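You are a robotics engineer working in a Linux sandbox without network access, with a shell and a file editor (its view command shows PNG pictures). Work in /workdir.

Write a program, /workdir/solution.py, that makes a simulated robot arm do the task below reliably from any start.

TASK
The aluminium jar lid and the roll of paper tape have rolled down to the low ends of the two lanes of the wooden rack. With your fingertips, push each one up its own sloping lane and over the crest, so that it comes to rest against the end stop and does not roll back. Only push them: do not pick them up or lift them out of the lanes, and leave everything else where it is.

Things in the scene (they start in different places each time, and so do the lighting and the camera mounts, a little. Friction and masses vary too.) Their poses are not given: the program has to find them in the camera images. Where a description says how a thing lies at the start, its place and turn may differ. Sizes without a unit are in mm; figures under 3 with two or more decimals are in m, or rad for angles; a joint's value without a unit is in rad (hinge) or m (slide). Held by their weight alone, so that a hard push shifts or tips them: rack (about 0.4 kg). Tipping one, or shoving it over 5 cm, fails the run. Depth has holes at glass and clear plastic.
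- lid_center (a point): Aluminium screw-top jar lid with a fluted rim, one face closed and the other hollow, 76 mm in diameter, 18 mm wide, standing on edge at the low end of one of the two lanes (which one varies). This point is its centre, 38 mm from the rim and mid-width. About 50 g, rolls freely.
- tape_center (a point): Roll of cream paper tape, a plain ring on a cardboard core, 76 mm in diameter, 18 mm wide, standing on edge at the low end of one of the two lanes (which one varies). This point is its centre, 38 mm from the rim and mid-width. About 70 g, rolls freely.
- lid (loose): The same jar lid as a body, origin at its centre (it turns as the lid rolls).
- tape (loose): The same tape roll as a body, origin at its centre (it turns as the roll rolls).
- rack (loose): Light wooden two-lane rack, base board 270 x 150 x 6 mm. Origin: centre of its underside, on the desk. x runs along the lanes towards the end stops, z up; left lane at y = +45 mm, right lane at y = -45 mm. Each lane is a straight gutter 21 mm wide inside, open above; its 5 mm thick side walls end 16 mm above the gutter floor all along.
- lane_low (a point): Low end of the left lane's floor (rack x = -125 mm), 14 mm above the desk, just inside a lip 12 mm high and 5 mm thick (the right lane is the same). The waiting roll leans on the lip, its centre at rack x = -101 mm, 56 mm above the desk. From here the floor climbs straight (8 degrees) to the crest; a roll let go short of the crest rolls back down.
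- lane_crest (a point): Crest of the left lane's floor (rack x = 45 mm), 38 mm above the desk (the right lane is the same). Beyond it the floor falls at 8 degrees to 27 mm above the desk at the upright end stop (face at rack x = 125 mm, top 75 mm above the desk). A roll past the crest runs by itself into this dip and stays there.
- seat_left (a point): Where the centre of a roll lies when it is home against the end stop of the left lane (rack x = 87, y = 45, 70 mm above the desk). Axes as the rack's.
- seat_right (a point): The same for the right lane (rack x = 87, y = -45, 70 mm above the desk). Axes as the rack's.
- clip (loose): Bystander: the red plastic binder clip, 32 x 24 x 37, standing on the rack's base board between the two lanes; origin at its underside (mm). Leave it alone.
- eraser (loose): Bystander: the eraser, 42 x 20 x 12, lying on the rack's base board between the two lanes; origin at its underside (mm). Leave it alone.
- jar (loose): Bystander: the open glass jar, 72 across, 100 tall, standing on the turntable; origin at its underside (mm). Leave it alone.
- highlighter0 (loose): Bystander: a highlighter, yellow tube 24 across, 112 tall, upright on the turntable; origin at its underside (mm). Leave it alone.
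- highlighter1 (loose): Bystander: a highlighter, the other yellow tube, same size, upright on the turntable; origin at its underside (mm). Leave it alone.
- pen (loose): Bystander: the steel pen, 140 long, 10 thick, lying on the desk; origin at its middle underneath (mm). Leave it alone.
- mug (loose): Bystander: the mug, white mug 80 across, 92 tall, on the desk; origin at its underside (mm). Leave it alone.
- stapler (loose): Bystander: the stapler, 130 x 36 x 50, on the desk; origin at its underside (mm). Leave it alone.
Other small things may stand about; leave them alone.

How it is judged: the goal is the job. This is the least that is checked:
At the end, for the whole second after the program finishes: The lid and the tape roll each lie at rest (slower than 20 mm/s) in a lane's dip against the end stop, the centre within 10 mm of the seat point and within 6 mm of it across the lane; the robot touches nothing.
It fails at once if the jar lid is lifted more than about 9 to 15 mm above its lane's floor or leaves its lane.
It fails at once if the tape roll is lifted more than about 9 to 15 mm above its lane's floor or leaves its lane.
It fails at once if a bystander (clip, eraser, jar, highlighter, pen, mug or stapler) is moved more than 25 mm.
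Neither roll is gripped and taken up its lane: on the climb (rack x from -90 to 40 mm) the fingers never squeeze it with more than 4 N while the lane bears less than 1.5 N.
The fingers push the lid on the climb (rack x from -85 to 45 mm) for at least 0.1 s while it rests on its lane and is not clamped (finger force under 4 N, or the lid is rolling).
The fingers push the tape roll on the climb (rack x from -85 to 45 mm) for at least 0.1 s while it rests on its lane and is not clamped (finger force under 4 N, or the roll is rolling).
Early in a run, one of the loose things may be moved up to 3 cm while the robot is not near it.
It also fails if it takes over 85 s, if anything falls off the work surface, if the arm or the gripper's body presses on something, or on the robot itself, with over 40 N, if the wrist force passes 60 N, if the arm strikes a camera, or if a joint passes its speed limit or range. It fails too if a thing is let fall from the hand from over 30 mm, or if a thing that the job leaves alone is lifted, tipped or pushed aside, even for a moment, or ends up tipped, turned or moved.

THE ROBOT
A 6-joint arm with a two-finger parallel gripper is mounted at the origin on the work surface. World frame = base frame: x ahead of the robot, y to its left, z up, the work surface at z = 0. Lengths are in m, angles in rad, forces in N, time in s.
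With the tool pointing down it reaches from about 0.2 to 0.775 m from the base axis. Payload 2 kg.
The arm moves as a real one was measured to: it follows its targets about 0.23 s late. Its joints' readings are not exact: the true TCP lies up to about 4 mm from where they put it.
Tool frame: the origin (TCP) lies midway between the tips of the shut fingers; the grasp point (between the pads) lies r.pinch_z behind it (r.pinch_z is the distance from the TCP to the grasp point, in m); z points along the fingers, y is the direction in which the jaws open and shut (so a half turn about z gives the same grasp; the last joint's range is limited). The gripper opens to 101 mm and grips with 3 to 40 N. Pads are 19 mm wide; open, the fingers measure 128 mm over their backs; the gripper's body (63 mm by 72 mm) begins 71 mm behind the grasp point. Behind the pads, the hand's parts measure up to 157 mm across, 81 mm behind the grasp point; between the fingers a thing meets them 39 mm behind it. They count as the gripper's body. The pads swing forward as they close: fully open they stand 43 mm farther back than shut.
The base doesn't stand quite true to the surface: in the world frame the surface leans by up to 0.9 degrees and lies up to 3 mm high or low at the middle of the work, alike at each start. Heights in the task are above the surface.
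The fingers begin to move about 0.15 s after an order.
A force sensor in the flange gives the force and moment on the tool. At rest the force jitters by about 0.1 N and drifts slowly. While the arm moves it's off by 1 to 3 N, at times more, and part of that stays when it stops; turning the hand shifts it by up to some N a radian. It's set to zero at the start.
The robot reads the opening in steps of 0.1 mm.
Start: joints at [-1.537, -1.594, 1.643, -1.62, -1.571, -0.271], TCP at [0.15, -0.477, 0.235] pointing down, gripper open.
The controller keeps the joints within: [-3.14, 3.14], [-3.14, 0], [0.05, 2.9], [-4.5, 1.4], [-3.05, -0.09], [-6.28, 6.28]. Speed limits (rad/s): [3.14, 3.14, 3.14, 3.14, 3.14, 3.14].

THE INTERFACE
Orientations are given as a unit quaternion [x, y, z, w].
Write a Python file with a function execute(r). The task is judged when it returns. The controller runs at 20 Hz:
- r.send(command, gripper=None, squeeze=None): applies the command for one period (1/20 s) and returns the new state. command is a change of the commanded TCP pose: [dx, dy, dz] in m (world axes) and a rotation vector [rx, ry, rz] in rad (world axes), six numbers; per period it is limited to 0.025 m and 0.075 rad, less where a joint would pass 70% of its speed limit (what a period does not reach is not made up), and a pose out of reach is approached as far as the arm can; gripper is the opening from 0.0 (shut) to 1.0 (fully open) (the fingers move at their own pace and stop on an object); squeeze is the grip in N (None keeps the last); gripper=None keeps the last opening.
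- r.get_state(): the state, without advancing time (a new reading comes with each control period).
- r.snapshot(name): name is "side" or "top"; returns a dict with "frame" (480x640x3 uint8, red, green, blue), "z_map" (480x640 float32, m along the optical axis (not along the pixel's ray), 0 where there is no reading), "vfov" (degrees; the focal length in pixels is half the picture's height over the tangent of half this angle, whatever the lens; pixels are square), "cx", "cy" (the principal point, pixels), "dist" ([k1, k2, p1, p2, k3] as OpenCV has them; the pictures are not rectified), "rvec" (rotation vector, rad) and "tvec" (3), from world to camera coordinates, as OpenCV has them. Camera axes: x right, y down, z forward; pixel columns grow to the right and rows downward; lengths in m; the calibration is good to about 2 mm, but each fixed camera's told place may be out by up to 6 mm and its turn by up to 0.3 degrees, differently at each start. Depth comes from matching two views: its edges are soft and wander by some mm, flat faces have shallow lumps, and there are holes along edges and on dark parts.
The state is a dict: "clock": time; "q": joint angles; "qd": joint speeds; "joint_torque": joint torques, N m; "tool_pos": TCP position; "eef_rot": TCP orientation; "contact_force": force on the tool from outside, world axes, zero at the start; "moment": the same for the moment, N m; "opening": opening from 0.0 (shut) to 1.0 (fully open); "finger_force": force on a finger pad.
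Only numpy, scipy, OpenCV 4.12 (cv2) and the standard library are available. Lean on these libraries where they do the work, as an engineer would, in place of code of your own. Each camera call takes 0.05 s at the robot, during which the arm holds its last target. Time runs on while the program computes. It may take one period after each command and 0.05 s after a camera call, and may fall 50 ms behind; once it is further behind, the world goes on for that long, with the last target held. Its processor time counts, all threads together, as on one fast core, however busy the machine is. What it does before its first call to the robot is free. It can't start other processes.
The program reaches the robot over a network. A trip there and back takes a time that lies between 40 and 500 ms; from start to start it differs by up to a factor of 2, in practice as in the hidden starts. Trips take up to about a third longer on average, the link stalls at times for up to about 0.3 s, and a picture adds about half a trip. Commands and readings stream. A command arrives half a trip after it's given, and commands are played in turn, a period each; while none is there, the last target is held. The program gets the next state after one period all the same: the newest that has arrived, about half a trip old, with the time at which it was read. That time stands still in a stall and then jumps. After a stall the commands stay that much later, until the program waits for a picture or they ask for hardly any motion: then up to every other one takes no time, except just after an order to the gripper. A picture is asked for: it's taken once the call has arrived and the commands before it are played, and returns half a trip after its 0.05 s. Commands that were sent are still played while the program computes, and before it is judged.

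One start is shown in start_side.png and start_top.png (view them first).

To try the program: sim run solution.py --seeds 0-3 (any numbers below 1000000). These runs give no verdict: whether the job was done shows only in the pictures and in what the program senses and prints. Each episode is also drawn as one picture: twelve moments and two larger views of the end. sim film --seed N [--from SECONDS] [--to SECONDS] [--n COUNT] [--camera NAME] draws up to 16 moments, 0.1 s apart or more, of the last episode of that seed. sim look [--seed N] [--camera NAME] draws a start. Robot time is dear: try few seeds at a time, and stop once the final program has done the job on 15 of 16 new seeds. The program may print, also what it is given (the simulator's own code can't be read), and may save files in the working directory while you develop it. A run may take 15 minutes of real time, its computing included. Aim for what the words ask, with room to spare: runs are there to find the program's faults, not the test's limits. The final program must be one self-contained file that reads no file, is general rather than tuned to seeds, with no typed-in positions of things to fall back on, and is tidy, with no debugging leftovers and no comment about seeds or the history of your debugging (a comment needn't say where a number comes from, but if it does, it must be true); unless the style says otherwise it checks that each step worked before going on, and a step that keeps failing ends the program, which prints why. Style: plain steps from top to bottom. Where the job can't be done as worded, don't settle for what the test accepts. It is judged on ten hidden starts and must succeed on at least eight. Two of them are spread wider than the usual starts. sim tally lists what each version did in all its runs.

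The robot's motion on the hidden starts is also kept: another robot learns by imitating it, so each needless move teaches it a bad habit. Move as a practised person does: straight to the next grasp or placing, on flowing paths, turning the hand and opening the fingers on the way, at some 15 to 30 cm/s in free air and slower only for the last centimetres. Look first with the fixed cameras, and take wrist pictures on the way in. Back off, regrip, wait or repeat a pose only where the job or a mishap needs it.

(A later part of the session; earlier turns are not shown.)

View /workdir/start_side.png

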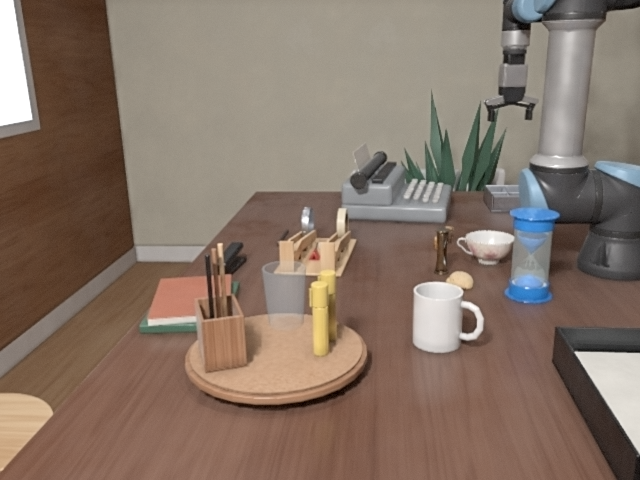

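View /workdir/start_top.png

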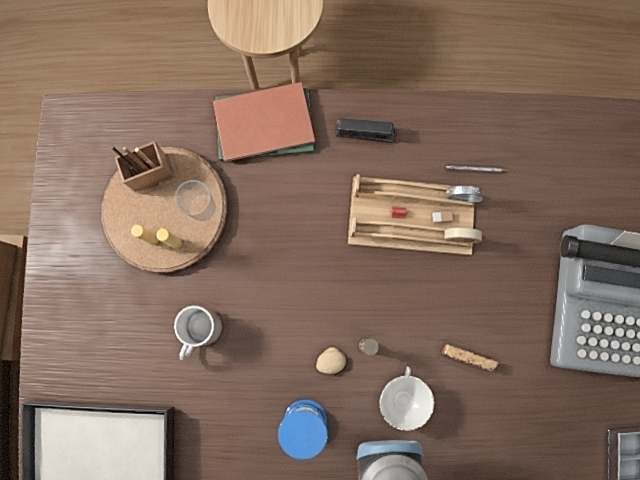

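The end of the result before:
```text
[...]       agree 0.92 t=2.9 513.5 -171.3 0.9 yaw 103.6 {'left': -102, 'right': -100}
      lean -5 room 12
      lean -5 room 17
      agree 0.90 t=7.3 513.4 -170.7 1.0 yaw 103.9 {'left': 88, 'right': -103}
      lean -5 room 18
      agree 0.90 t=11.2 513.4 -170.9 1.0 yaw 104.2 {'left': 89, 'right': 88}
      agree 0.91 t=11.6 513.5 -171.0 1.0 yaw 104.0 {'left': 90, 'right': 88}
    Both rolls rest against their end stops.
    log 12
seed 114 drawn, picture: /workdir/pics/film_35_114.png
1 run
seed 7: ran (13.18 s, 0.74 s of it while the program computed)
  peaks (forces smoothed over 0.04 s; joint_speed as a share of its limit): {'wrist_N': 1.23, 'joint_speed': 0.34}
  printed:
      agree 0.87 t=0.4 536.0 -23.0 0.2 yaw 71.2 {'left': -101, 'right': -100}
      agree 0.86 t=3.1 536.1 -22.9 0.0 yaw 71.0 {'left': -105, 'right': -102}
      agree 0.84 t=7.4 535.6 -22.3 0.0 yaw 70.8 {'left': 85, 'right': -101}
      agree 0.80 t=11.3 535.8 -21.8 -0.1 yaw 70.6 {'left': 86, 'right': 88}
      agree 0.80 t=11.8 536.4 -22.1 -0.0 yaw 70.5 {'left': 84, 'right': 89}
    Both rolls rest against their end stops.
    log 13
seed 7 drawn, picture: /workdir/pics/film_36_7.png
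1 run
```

```bash
cd /workdir; sim run solution.py --seeds 200-215 | grep -v -e printed -e drawn | paste - - - | sed 's/peaks.*limit)//' ; python3 - <<'E'
import glob,cv2,numpy as np
fs=[sorted(glob.glob(f'/workdir/pics/film_*_{k}.png')) for k in range(200,216)]
I=[cv2.resize(cv2.imread(f[-1])[675+90:675+400,180:580],None,fx=1.2,fy=1.2) if f else np.zeros((372,480,3),'u1') for f in fs]
cv2.imwrite('/workdir/a.png',np.vstack([np.hstack(I[i:i+4]) for i in range(0,16,4)]))
E
sim tally
```

View /workdir/a.png

```bash
cd /workdir; cat solution.py
```

```text
seed 200: ran (14.22 s, 0.56 s of it while the program computed)	  : {'wrist_N': 0.75, 'joint_speed': 0.26}	    Both rolls rest against their end stops.
seed 201: ran (13.53 s, 0.56 s of it while the program computed)	  : {'wrist_N': 0.75, 'joint_speed': 0.23}	    Both rolls rest against their end stops.
seed 202: ran (13.62 s, 0.53 s of it while the program computed)	  : {'wrist_N': 0.83, 'joint_speed': 0.31}	    Both rolls rest against their end stops.
seed 203: ran (13.66 s, 0.57 s of it while the program computed)	  : {'wrist_N': 0.75, 'joint_speed': 0.26}	    Both rolls rest against their end stops.
seed 204: ran (14.45 s, 0.55 s of it while the program computed)	  : {'wrist_N': 0.94, 'joint_speed': 0.26}	    Both rolls rest against their end stops.
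seed 205: ran (13.4 s, 0.54 s of it while the program computed)	  : {'wrist_N': 1.07, 'joint_speed': 0.26}	    Both rolls rest against their end stops.
seed 206: ran (14.27 s, 0.53 s of it while the program computed)	  : {'wrist_N': 0.75, 'joint_speed': 0.24}	    Both rolls rest against their end stops.
seed 207: ran (13.73 s, 0.52 s of it while the program computed)	  : {'wrist_N': 0.76, 'joint_speed': 0.25}	    Both rolls rest against their end stops.
seed 208: ran (13.51 s, 0.55 s of it while the program computed)	  : {'wrist_N': 0.95, 'joint_speed': 0.2}	    Both rolls rest against their end stops.
seed 209: ran (14.15 s, 0.51 s of it while the program computed)	  : {'wrist_N': 0.98, 'joint_speed': 0.29}	    Both rolls rest against their end stops.
seed 210: ran (14.14 s, 0.58 s of it while the program computed)	  : {'wrist_N': 1.22, 'joint_speed': 0.28}	    Both rolls rest against their end stops.
seed 211: ran (13.65 s, 0.55 s of it while the program computed)	  : {'wrist_N': 1.18, 'joint_speed': 0.23}	    Both rolls rest against their end stops.
seed 212: ran (13.42 s, 0.49 s of it while the program computed)	  : {'wrist_N': 0.98, 'joint_speed': 0.3}	    Both rolls rest against their end stops.
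seed 213: ran (13.63 s, 0.53 s of it while the program computed)	  : {'wrist_N': 0.95, 'joint_speed': 0.22}	    Both rolls rest against their end stops.
seed 214: ran (14.01 s, 0.53 s of it while the program computed)	  : {'wrist_N': 0.95, 'joint_speed': 0.27}	    Both rolls rest against their end stops.
seed 215: ran (14.12 s, 0.57 s of it while the program computed)	  : {'wrist_N': 0.76, 'joint_speed': 0.34}	    Both rolls rest against their end stops.
16 run		
version 1, grab.py: 6 runs, on seeds 0-5; peak wrist force 0 N, highest fall 0 mm, largest shift of a thing to be left alone 0 mm
version 2, dev.py: 2 runs, on seeds 0-1; peak wrist force 1 N, highest fall 0 mm, largest shift of a thing to be left alone 0 mm
version 3, dev.py: 6 runs, on seeds 2-7; peak wrist force 1 N, highest fall 0 mm, largest shift of a thing to be left alone 0 mm
version 4, ta.py: 1 runs, on seeds 7; peak wrist force 1 N, highest fall 0 mm, largest shift of a thing to be left alone 0 mm
version 5, tb.py: 1 runs, on seeds 8; peak wrist force 1 N, highest fall 1 mm, largest shift of a thing to be left alone 0 mm
version 6, tc.py: 1 runs, on seeds 7; peak wrist force 1 N, highest fall 0 mm, largest shift of a thing to be left alone 0 mm
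version 7, solution.py: 16 runs, on seeds 100-115; peak wrist force 1 N, highest fall 0 mm, largest shift of a thing to be left alone 0 mm
version 8, dev.py: 1 runs, on seeds 114; peak wrist force 0 N, highest fall 0 mm, largest shift of a thing to be left alone 0 mm
version 9, dev.py: 1 runs, on seeds 114; peak wrist force 1 N, highest fall 0 mm, largest shift of a thing to be left alone 0 mm
version 10, ta.py: 1 runs, on seeds 7; peak wrist force 1 N, highest fall 0 mm, largest shift of a thing to be left alone 0 mm
version 11, solution.py as it stands: 16 runs, on seeds 200-215; peak wrist force 1 N, highest fall 0 mm, largest shift of a thing to be left alone 0 mm
```

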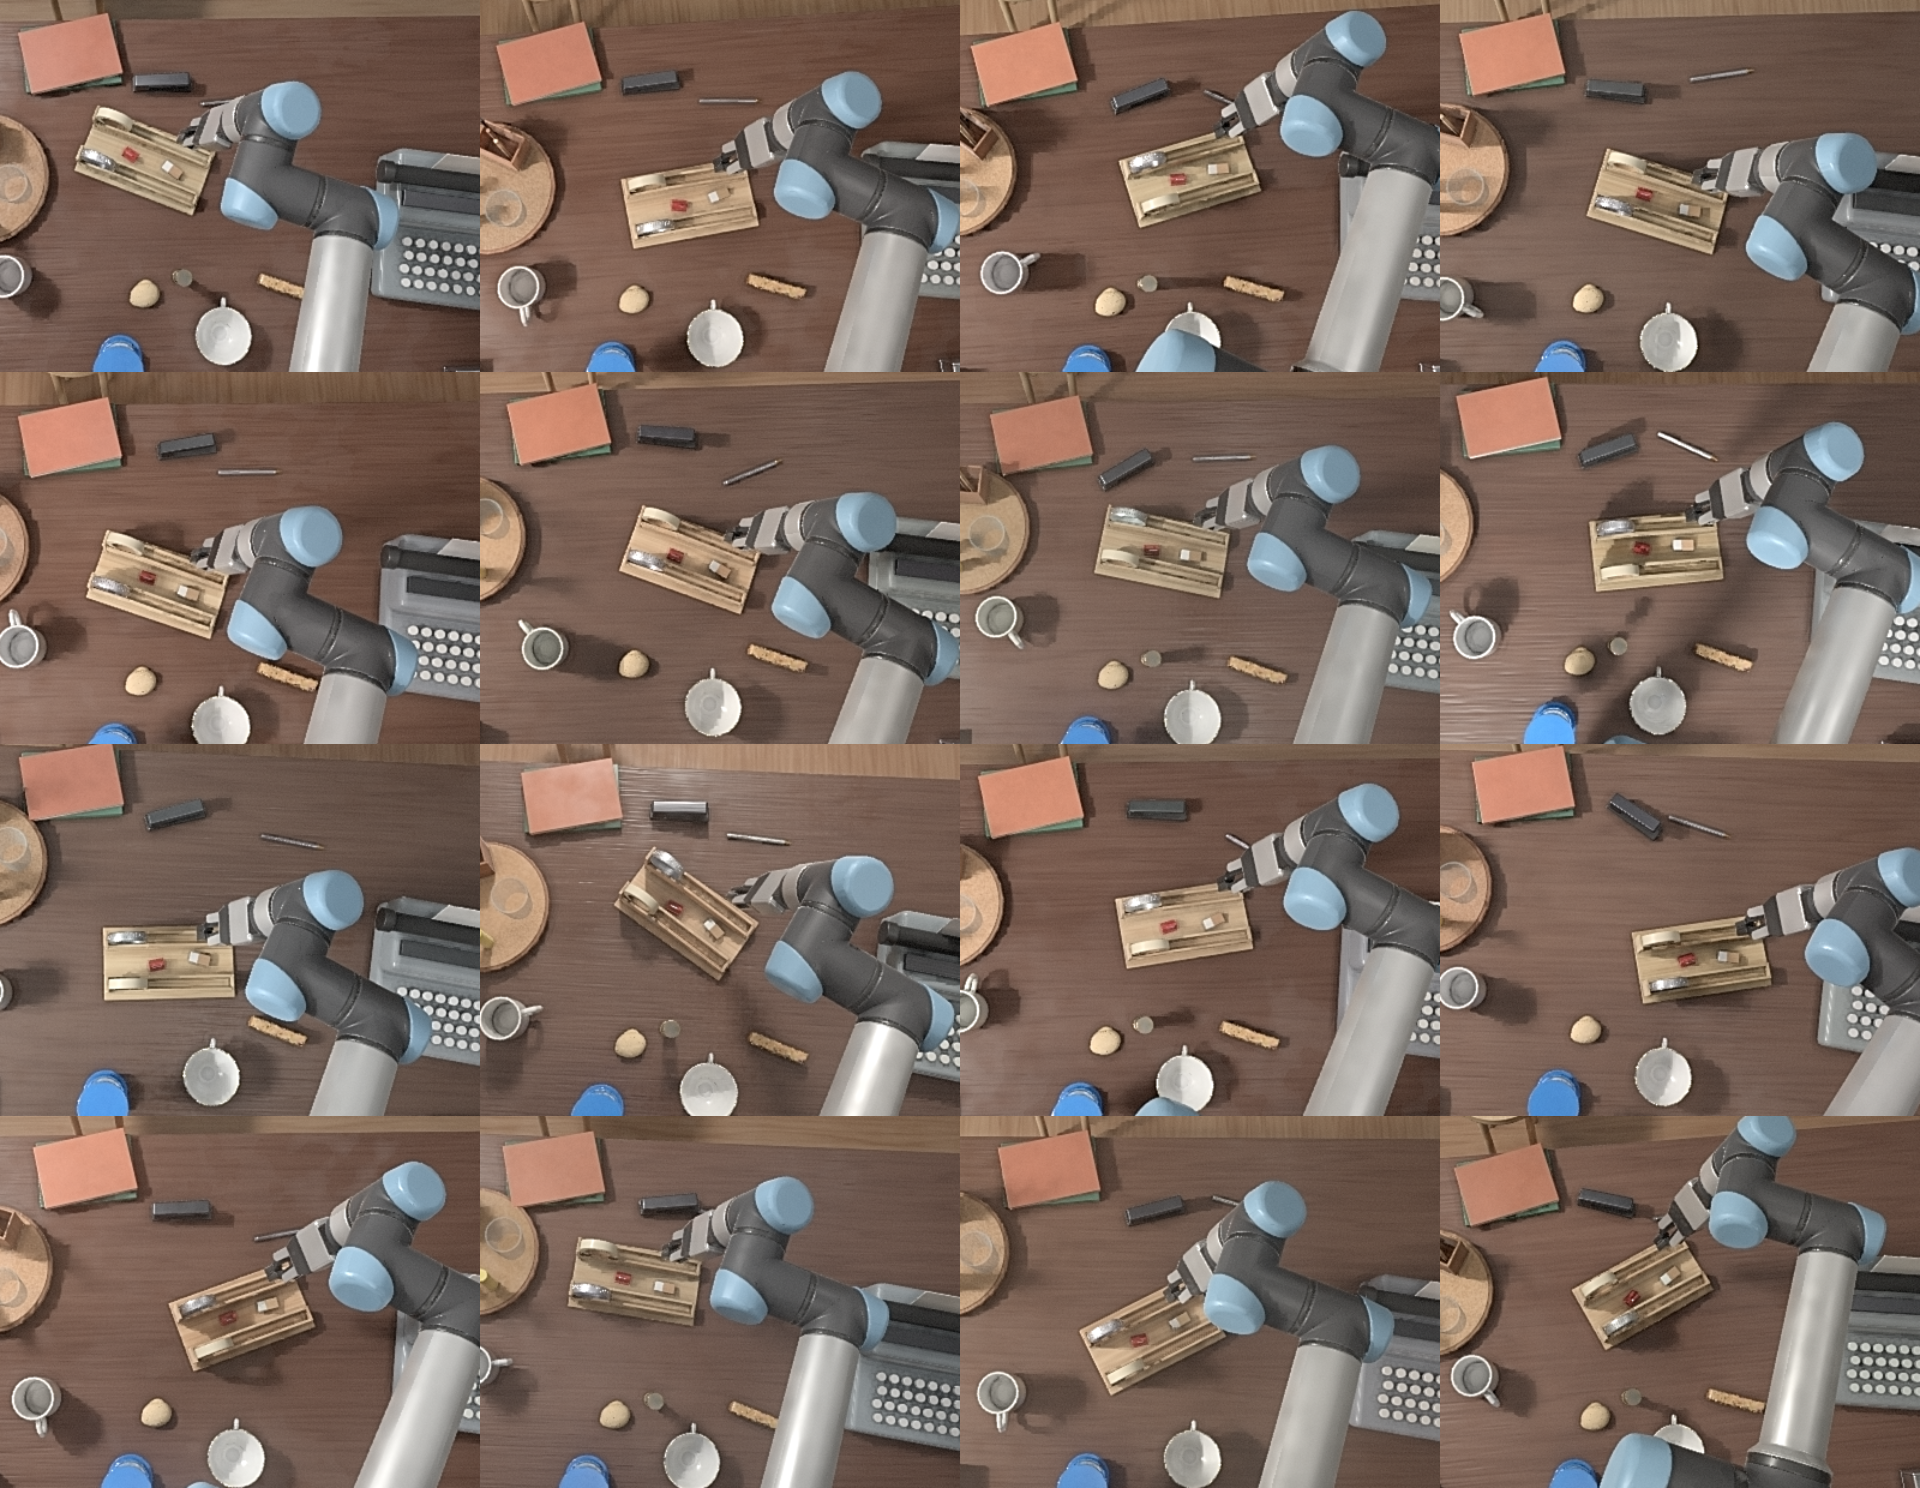

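```text
"""Push the jar lid and the tape roll up the lanes of the rack and over the crest.

The rack is found by fitting its known shape to the top camera's depth. Each roll
is pushed with the side of the shut fingertips. The hand leans back, so that it
meets the rim below the centre, where the pads' friction brakes the roll least.
"""
from collections import namedtuple
from itertools import product

import cv2
import numpy as np
from scipy.interpolate import BPoly
from scipy.ndimage import map_coordinates
from scipy.optimize import least_squares
from scipy.spatial.transform import Rotation, Slerp

# Rack and rolls, in the rack's frame (m, rad).
LANE_Y = {"left": 0.045, "right": -0.045}
SLOPE = np.radians(8)
LOW_X, CREST_X, SEAT_X = -0.101, 0.045, 0.087
CREST_Z = 0.038
WALL = 0.016
RADIUS = 0.038

# The shut hand as boxes in the tool frame: (centre, half size).
PAD = 0.019
HAND = [((0, 0, -0.022), (0.010, 0.020, 0.022)),
        ((0, 0, -0.065), (0.018, 0.036, 0.021)),
        ((0, 0, -0.150), (0.032, 0.036, 0.064))]

# Ways to come down behind a roll, from the best to the one that needs the least room:
# how far the hand leans back, and the gap between the fingers and the rim.
Entry = namedtuple("Entry", "lean gap")
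ENTRIES = [Entry(np.radians(degrees), gap) for degrees, gap in
           [(19, 0.022), (12, 0.020), (6, 0.016), (0, 0.012), (-5, 0.011), (-10, 0.009)]]

# The push.
PUSH_LEAN = ENTRIES[0].lean
WALL_GAP = 0.010                    # fingertips above the lane's walls
CLUTTER_GAP = 0.015                 # wanted between the hand and other things
HOVER_Z = 0.115                     # fingertips above the tops of the rolls
RELEASE_X = CREST_X + 0.020         # the roll is pushed this far and then runs on
HOME_TOLERANCE = 0.008
FORCE_LIMIT = 12.0
TRIES = 3

PERIOD = 0.05
FREE_SPEED, PUSH_SPEED, TOUCH_SPEED = 0.28, 0.11, 0.05
ACCELERATION = 0.6


class Failure(Exception):
    """A step cannot be done; the message says why."""


# ---------------------------------------------------------------- the rack's shape

def floor_z(x):
    return CREST_Z - np.abs(x - CREST_X) * np.tan(SLOPE)


def roll_top(x, roll_x):
    """Height at x of the upper outline of a roll whose centre is at roll_x."""
    centre_z = floor_z(roll_x) + RADIUS / np.cos(SLOPE)
    return centre_z + np.sqrt(np.maximum(RADIUS ** 2 - (x - roll_x) ** 2, 0))


def rack_height(x, y, rolls):
    """Height of the rack seen from above; rolls gives the x of each lane's roll."""
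    z = np.where((np.abs(x) < 0.135) & (np.abs(y) < 0.075), 0.006, 0.0)
    for lane, roll_x in rolls.items():
        across = np.abs(y - LANE_Y[lane])
        gutter = floor_z(x) + WALL * (across > 0.0105)
        z = np.where((across < 0.0155) & (x > -0.130) & (x <= 0.125), gutter, z)
        z = np.where((across < 0.0155) & (x > 0.125) & (x < 0.131), 0.075, z)
        z = np.where((across < 0.009) & (np.abs(x - roll_x) < RADIUS), roll_top(x, roll_x), z)
    return z.astype(np.float32)


class Rack:
    """The rack's frame, from its (x, y, yaw) on the desk plane z = desk . (x, y, 1)."""

    def __init__(self, pose, desk):
        self.pose = x, y, yaw = pose
        up = np.array([-desk[0], -desk[1], 1.0])
        left = np.cross(up, [np.cos(yaw), np.sin(yaw), 0])
        axes = np.c_[np.cross(left, up), left, up]
        self.axes = axes / np.linalg.norm(axes, axis=0)
        self.origin = np.array([x, y, desk @ [x, y, 1]])

    def to_world(self, points):
        return self.origin + points @ self.axes.T

    def to_local(self, points):
        return (points - self.origin) @ self.axes


# ---------------------------------------------------------------- looking

def take_points(r):
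    """The top camera's depth as points in the world."""
    shot = r.snapshot("top")
    depth = shot["z_map"]
    focal = depth.shape[0] / 2 / np.tan(np.radians(shot["vfov"]) / 2)
    matrix = np.array([[focal, 0, shot["cx"]], [0, focal, shot["cy"]], [0, 0, 1]])
    v, u = np.nonzero(depth > 0)
    rays = cv2.undistortPoints(np.c_[u, v].astype(np.float32)[:, None], matrix, np.asarray(shot["dist"]))
    in_camera = np.c_[rays[:, 0], np.ones(len(u))] * depth[v, u, None]
    return (in_camera - shot["tvec"]) @ Rotation.from_rotvec(shot["rvec"]).as_matrix()


def find_desk(points):
    """The desk plane as the camera sees it, and its mean height within the arm's reach."""
    points = points[::10]
    reach = np.hypot(points[:, 0], points[:, 1])
    points = points[(reach > 0.2) & (reach < 0.775) & (np.abs(points[:, 2]) < 0.025)]
    terms = np.c_[points[:, :2], np.ones(len(points))]
    keep = np.ones(len(points), bool)
    for band in (0.012, 0.006, 0.004, 0.003):
        plane = np.linalg.lstsq(terms[keep], points[keep, 2], rcond=None)[0]
        keep = np.abs(terms @ plane - points[:, 2]) < band
    return plane, points[keep, 2].mean()


def search_rack(points, desk, last):
    """Rough (x, y, yaw) of the rack and the rolls' resting places, by template matching.

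    At first it searches everywhere, with both rolls at the low end; later around
    the last known rack, with each roll at either end.
    """
    cell, half = 0.006, 27
    if last is None:
        corner, shape = np.array([0.0, -0.75]), (160, 250)
        yaws = np.radians(np.arange(0, 360, 6))
        ends = (LOW_X,)
    else:
        corner, shape = last.origin[:2] - 40 * cell, (81, 81)
        yaws = last.pose[2] + np.radians(np.arange(-18, 19, 6))
        ends = (LOW_X, SEAT_X)

    height = points[:, 2] - points[:, :2] @ desk[:2] - desk[2]
    ij = np.rint((points[:, :2] - corner) / cell).astype(int)
    keep = np.all((ij >= 0) & (ij < shape), axis=1) & (height < HOVER_Z)
    index = np.ravel_multi_index(ij[keep].T, shape)
    count = np.bincount(index, minlength=np.prod(shape))
    total = np.bincount(index, np.maximum(height[keep], 0), len(count))
    seen = (total / np.maximum(count, 1)).reshape(shape).astype(np.float32)
    seen = cv2.GaussianBlur(seen, (0, 0), 1)

    gx, gy = np.mgrid[-half:half + 1, -half:half + 1] * cell
    matches = []
    for yaw, left, right in product(yaws, ends, ends):
        rolls = {"left": left, "right": right}
        x, y = gx * np.cos(yaw) + gy * np.sin(yaw), gy * np.cos(yaw) - gx * np.sin(yaw)
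        template = cv2.GaussianBlur(rack_height(x, y, rolls), (0, 0), 1)
        mask = ((np.abs(x) < 0.145) & (np.abs(y) < 0.08)).astype(np.float32)
        cost = cv2.matchTemplate(seen, template, cv2.TM_SQDIFF, mask=mask) / mask.sum()
        best = np.unravel_index(cost.argmin(), cost.shape)
        matches.append((cost[best], np.r_[corner + (np.array(best) + half) * cell, yaw], rolls))
    return min(matches, key=lambda match: match[0])[1:]


def fit_rack(points, desk, rolls, pose, blur):
    """Refine the pose against the rack's shape, softened by blur mm.

    Returns the rack and the share of the lanes' points that agree with it.
    """
    x, y, z = Rack(pose, desk).to_local(points).T
    points = points[(np.abs(x) < 0.165) & (np.abs(y) < 0.105) & (z < HOVER_Z)][::2]
    if len(points) < 500:
        return Rack(pose, desk), 0.0
    model = cv2.GaussianBlur(rack_height(*np.mgrid[-200:201, -140:141] / 1000, rolls), (0, 0), blur)

    def misfit(pose):
        x, y, z = Rack(pose, desk).to_local(points).T
        return map_coordinates(model, [1000 * x + 200, 1000 * y + 140], order=1, mode="nearest") - z

    fit = least_squares(misfit, pose, loss="soft_l1", f_scale=0.005, x_scale=[1, 1, 10], xtol=1e-4, max_nfev=15)
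    rack = Rack(fit.x, desk)
    x, y, _ = rack.to_local(points).T
    on_lanes = (np.abs(x) < 0.125) & (np.abs(np.abs(y) - LANE_Y["left"]) < 0.0155)
    return rack, np.sum(np.abs(fit.fun[on_lanes]) < 0.012) / max(on_lanes.sum(), 1)


def find_rolls(points, rack):
    """For each lane, the x of its roll's centre, or None if no roll is seen in it."""
    x, y, z = rack.to_local(points).T
    above_walls = (np.abs(x) < 0.14) & (z > floor_z(x) + 0.045) & (z < HOVER_Z)
    places = np.arange(LOW_X - 0.01, SEAT_X + 0.011, 0.001)
    rolls = {}
    for lane, lane_y in LANE_Y.items():
        keep = above_walls & (np.abs(y - lane_y) < 0.008)
        error = z[keep] - roll_top(x[keep], places[:, None])
        on_rim = np.abs(x[keep] - places[:, None]) < RADIUS
        votes = np.sum(on_rim * np.exp(-0.5 * (error / 0.006) ** 2), axis=1)
        rolls[lane] = float(places[votes.argmax()]) if votes.max() > 40 else None
    return rolls


def look(r, needed, last=None):
    """Find the rack and the rolls, of which those in the needed lanes must be seen.

    Returns the rack, the rolls and the points of the things that stand around the rack.
    """
    for _ in range(TRIES):
        points = take_points(r)
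        desk, level = find_desk(points)
        pose, layout = search_rack(points, desk, last)
        points = points[np.hypot(*(points[:, :2] - pose[:2]).T) < 0.4]
        rack, _ = fit_rack(points, desk, layout, pose, blur=8)
        rack, agreement = fit_rack(points, desk, layout, rack.pose, blur=3)
        if agreement < 0.55:
            problem = "the rack cannot be found"
            continue
        rolls = find_rolls(points, rack)
        missing = [lane for lane in needed if rolls[lane] is None]
        if missing:
            problem = f"no roll is seen in the {missing[0]} lane"
            continue
        x, y, z = rack.to_local(points).T
        end = np.where(z < 0.035, 0.175, 0.155)  # the rolls' soft depth edges trail off low behind them
        clutter = points[(z > 0.015) & ((np.abs(x) > end) | (np.abs(y) > 0.085))]
        # The desk's level is as much the camera's error as the desk's own: believe half of it.
        rack.origin[2] -= level / 2
        return rack, rolls, clutter
    raise Failure(problem)


def is_home(roll_x):
    return roll_x is not None and abs(roll_x - SEAT_X) < HOME_TOLERANCE


# ---------------------------------------------------------------- paths, in the rack's frame

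def curve(*controls):
    return BPoly(np.array(controls)[:, None, :], [0, 1])(np.linspace(0, 1, 50))


def hand_axes(lean):
    """Tool axes with the jaws across the lane and the fingertips leading."""
    s, c = np.sin(lean), np.cos(lean)
    return np.array([[-c, 0, s], [0, 1, 0], [-s, 0, -c]])


def touch_point(lane, roll_x, lean):
    """TCP with the fingers' side on the rim of a climbing roll and their tips clear of the walls."""
    back, _, along = hand_axes(lean).T
    centre_z = CREST_Z + (roll_x - CREST_X) * np.tan(SLOPE) + RADIUS / np.cos(SLOPE)
    tilt = lean - SLOPE
    overlap = min((RADIUS - (RADIUS + PAD) * np.sin(tilt) - WALL - WALL_GAP) / np.cos(tilt), 0.010)
    return np.array([roll_x, LANE_Y[lane], centre_z]) + (RADIUS + PAD / 2) * back + overlap * along


def hover_point(lane, entry):
    """Above the gap behind a waiting roll: high enough even if the rack has been moved."""
    return np.array([touch_point(lane, LOW_X, entry.lean)[0] - entry.gap, LANE_Y[lane], HOVER_Z])


def way_down(start, lane, entry):
    """From the hover down behind the roll, ending in line with the lane, just short of the rim."""
    end = touch_point(lane, LOW_X - 0.45 * entry.gap, entry.lean)
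    return curve(start, end + [-0.6 * entry.gap, 0, 0.050], end + [-0.8 * entry.gap, 0, -0.002], end)


def clearance(rack, clutter, lane, entry):
    """Least distance between the hand and the clutter on the way down."""
    tips = way_down(hover_point(lane, entry), lane, entry)[::7]
    in_tool = (rack.to_local(clutter[::3]) - tips[:, None]) @ hand_axes(entry.lean)
    gaps = [np.linalg.norm(np.maximum(np.abs(in_tool - centre) - half, 0), axis=-1) for centre, half in HAND]
    return np.min(gaps, initial=1.0)


def choose_entry(rack, clutter, lane):
    """The best entry for which there is room behind the roll, else the roomiest one."""
    rooms = []
    for entry in ENTRIES:
        rooms.append(clearance(rack, clutter, lane, entry))
        if rooms[-1] > min(CLUTTER_GAP, entry.gap):
            return entry
    if max(rooms) < 0.003:
        raise Failure(f"there is no room for the hand behind the {lane} lane")
    return ENTRIES[np.argmax(rooms)]


# ---------------------------------------------------------------- moving

class Arm:
    """Keeps the commanded pose and streams paths to the robot."""

    def __init__(self, r):
        self.r = r
        state = r.get_state()
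        self.position = np.array(state["tool_pos"])
        self.rotation = Rotation.from_quat(state["eef_rot"])

    def facing(self, rack, lean):
        """Of the two equal ways to hold the hand to a lane, the nearer one."""
        one = Rotation.from_matrix(rack.axes @ hand_axes(lean))
        other = one * Rotation.from_rotvec([0, 0, np.pi])
        return min((one, other), key=lambda goal: (goal * self.rotation.inv()).magnitude())

    def follow(self, path, speed, turns, guarded=False):
        """Run along a path with shut fingers, at most at the speed given for it or for each point.

        turns maps indices of the path, ending with the last, to the hand's rotation there.
        A guarded move stops, and returns False, when the hand meets something hard.
        """
        length = np.r_[0, np.cumsum(np.linalg.norm(np.diff(path, axis=0), axis=1))]
        s = np.linspace(0, length[-1], 200)
        limit = np.interp(s, length, np.broadcast_to(speed, length.shape))
        limit[[0, -1]] = 0
        v = np.sqrt(np.min(limit ** 2 + 2 * ACCELERATION * np.abs(s - s[:, None]), axis=1))
        t = np.r_[0, np.cumsum(2 * np.diff(s) / (v[1:] + v[:-1]))]
        stops = np.interp(np.linspace(0, t[-1], int(t[-1] / PERIOD) + 2)[1:], t, s)
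        positions = np.column_stack([np.interp(stops, length, axis) for axis in path.T])
        rotations = Slerp(length[[0, *turns]], Rotation.concatenate([self.rotation, *turns.values()]))(stops)

        force_at_rest = self.r.get_state()["contact_force"]
        for position, turned in zip(positions, rotations):
            step = np.r_[position - self.position, (turned * self.rotation.inv()).as_rotvec()]
            state = self.r.send(step, gripper=0.0)
            self.position, self.rotation = position, turned
            if guarded and np.linalg.norm(state["contact_force"] - force_at_rest) > FORCE_LIMIT:
                return False
        return True

    def check_arrived(self):
        for _ in range(30):
            state = self.r.get_state()
            if np.linalg.norm(state["tool_pos"] - self.position) < 0.02 and state["opening"] < 0.05:
                return
            self.r.send(np.zeros(6))
        raise Failure("the hand does not reach its place with the fingers shut")


def go_to_hover(arm, rack, lane, entry):
    """Fly to the hover: straight in from above, or in an arc out of a lane and over the rolls."""
    start, end = rack.to_local(arm.position), hover_point(lane, entry)
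    if start[2] > HOVER_Z + 0.02:
        path = curve(start, [end[0], end[1], start[2]], end)
    else:
        path = curve(start, [start[0] - 0.02, start[1], HOVER_Z + 0.03], end + [0.02, 0, 0.035], end)
    arm.follow(rack.to_world(path), FREE_SPEED, {-1: arm.facing(rack, entry.lean)})


def push(arm, rack, lane, entry):
    """Drop behind the roll, meet it gently and push it up the slope and over the crest.

    A hand that had to come down upright leans back over the first half of the climb.
    """
    down = way_down(rack.to_local(arm.position), lane, entry)
    roll_xs = np.linspace(LOW_X, RELEASE_X, 51)
    leans = np.interp(np.arange(51), [0, 25], [entry.lean, PUSH_LEAN])
    climb = np.array([touch_point(lane, x, lean) for x, lean in zip(roll_xs, leans)])
    speed = np.r_[np.interp(np.linspace(0, 1, len(down)), [0.4, 1], [0.18, TOUCH_SPEED]),
                  np.interp(roll_xs - LOW_X, [0.008, 0.030], [TOUCH_SPEED, PUSH_SPEED])]
    entering, pushing = arm.facing(rack, entry.lean), arm.facing(rack, PUSH_LEAN)
    turns = {len(down) // 2: entering, len(down): entering, len(down) + 25: pushing, -1: pushing}
    if not arm.follow(rack.to_world(np.r_[down, climb]), speed, turns, guarded=True):
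        print(f"The push in the {lane} lane met something hard and was broken off.")


def withdraw(arm, rack):
    """Lift the hand up and back, out of the camera's view of the seats."""
    start = rack.to_local(arm.position)
    path = curve(start, start + [-0.02, 0, 0.04], start + [-0.07, 0, 0.085])
    arm.follow(rack.to_world(path), FREE_SPEED, {-1: arm.rotation})


# ---------------------------------------------------------------- the job

def seat_rolls(r):
    arm = Arm(r)

    # Find the rack, the rolls and what stands around them; take the nearer lane first.
    rack, rolls, clutter = look(r, needed=LANE_Y)
    hand_y = rack.to_local(arm.position)[1]
    lanes = sorted(LANE_Y, key=lambda lane: abs(LANE_Y[lane] - hand_y))
    pushes = dict.fromkeys(lanes, 0)

    while waiting := [lane for lane in lanes if not is_home(rolls[lane])]:
        lane = min(waiting, key=pushes.get)
        if pushes[lane] == TRIES:
            raise Failure(f"the roll in the {lane} lane is not home after {TRIES} pushes")

        # Fly there and look again: the rack may have moved, or the last roll may have run back.
        go_to_hover(arm, rack, lane, choose_entry(rack, clutter, lane))
        rack, seen, _ = look(r, needed=[lane], last=rack)
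        rolls.update({name: x for name, x in seen.items() if x is not None})
        arm.check_arrived()

        # Push the roll over the crest.
        if not is_home(rolls[lane]):
            push(arm, rack, lane, choose_entry(rack, clutter, lane))
            pushes[lane] += 1
            rolls[lane] = SEAT_X

        # After the last push, stand clear until two pictures in a row show the rolls at rest.
        if all(map(is_home, rolls.values())):
            withdraw(arm, rack)
            before = None
            for _ in range(10):
                rack, rolls, _ = look(r, needed=lanes, last=rack)
                if before and all(abs(rolls[name] - before[name]) < 0.003 for name in lanes):
                    break
                before = rolls
            else:
                raise Failure("the rolls do not come to rest")


def execute(r):
    try:
        seat_rolls(r)
    except Failure as reason:
        print(f"Stopped: {reason}.")
    else:
        print("Both rolls rest against their end stops.")
```

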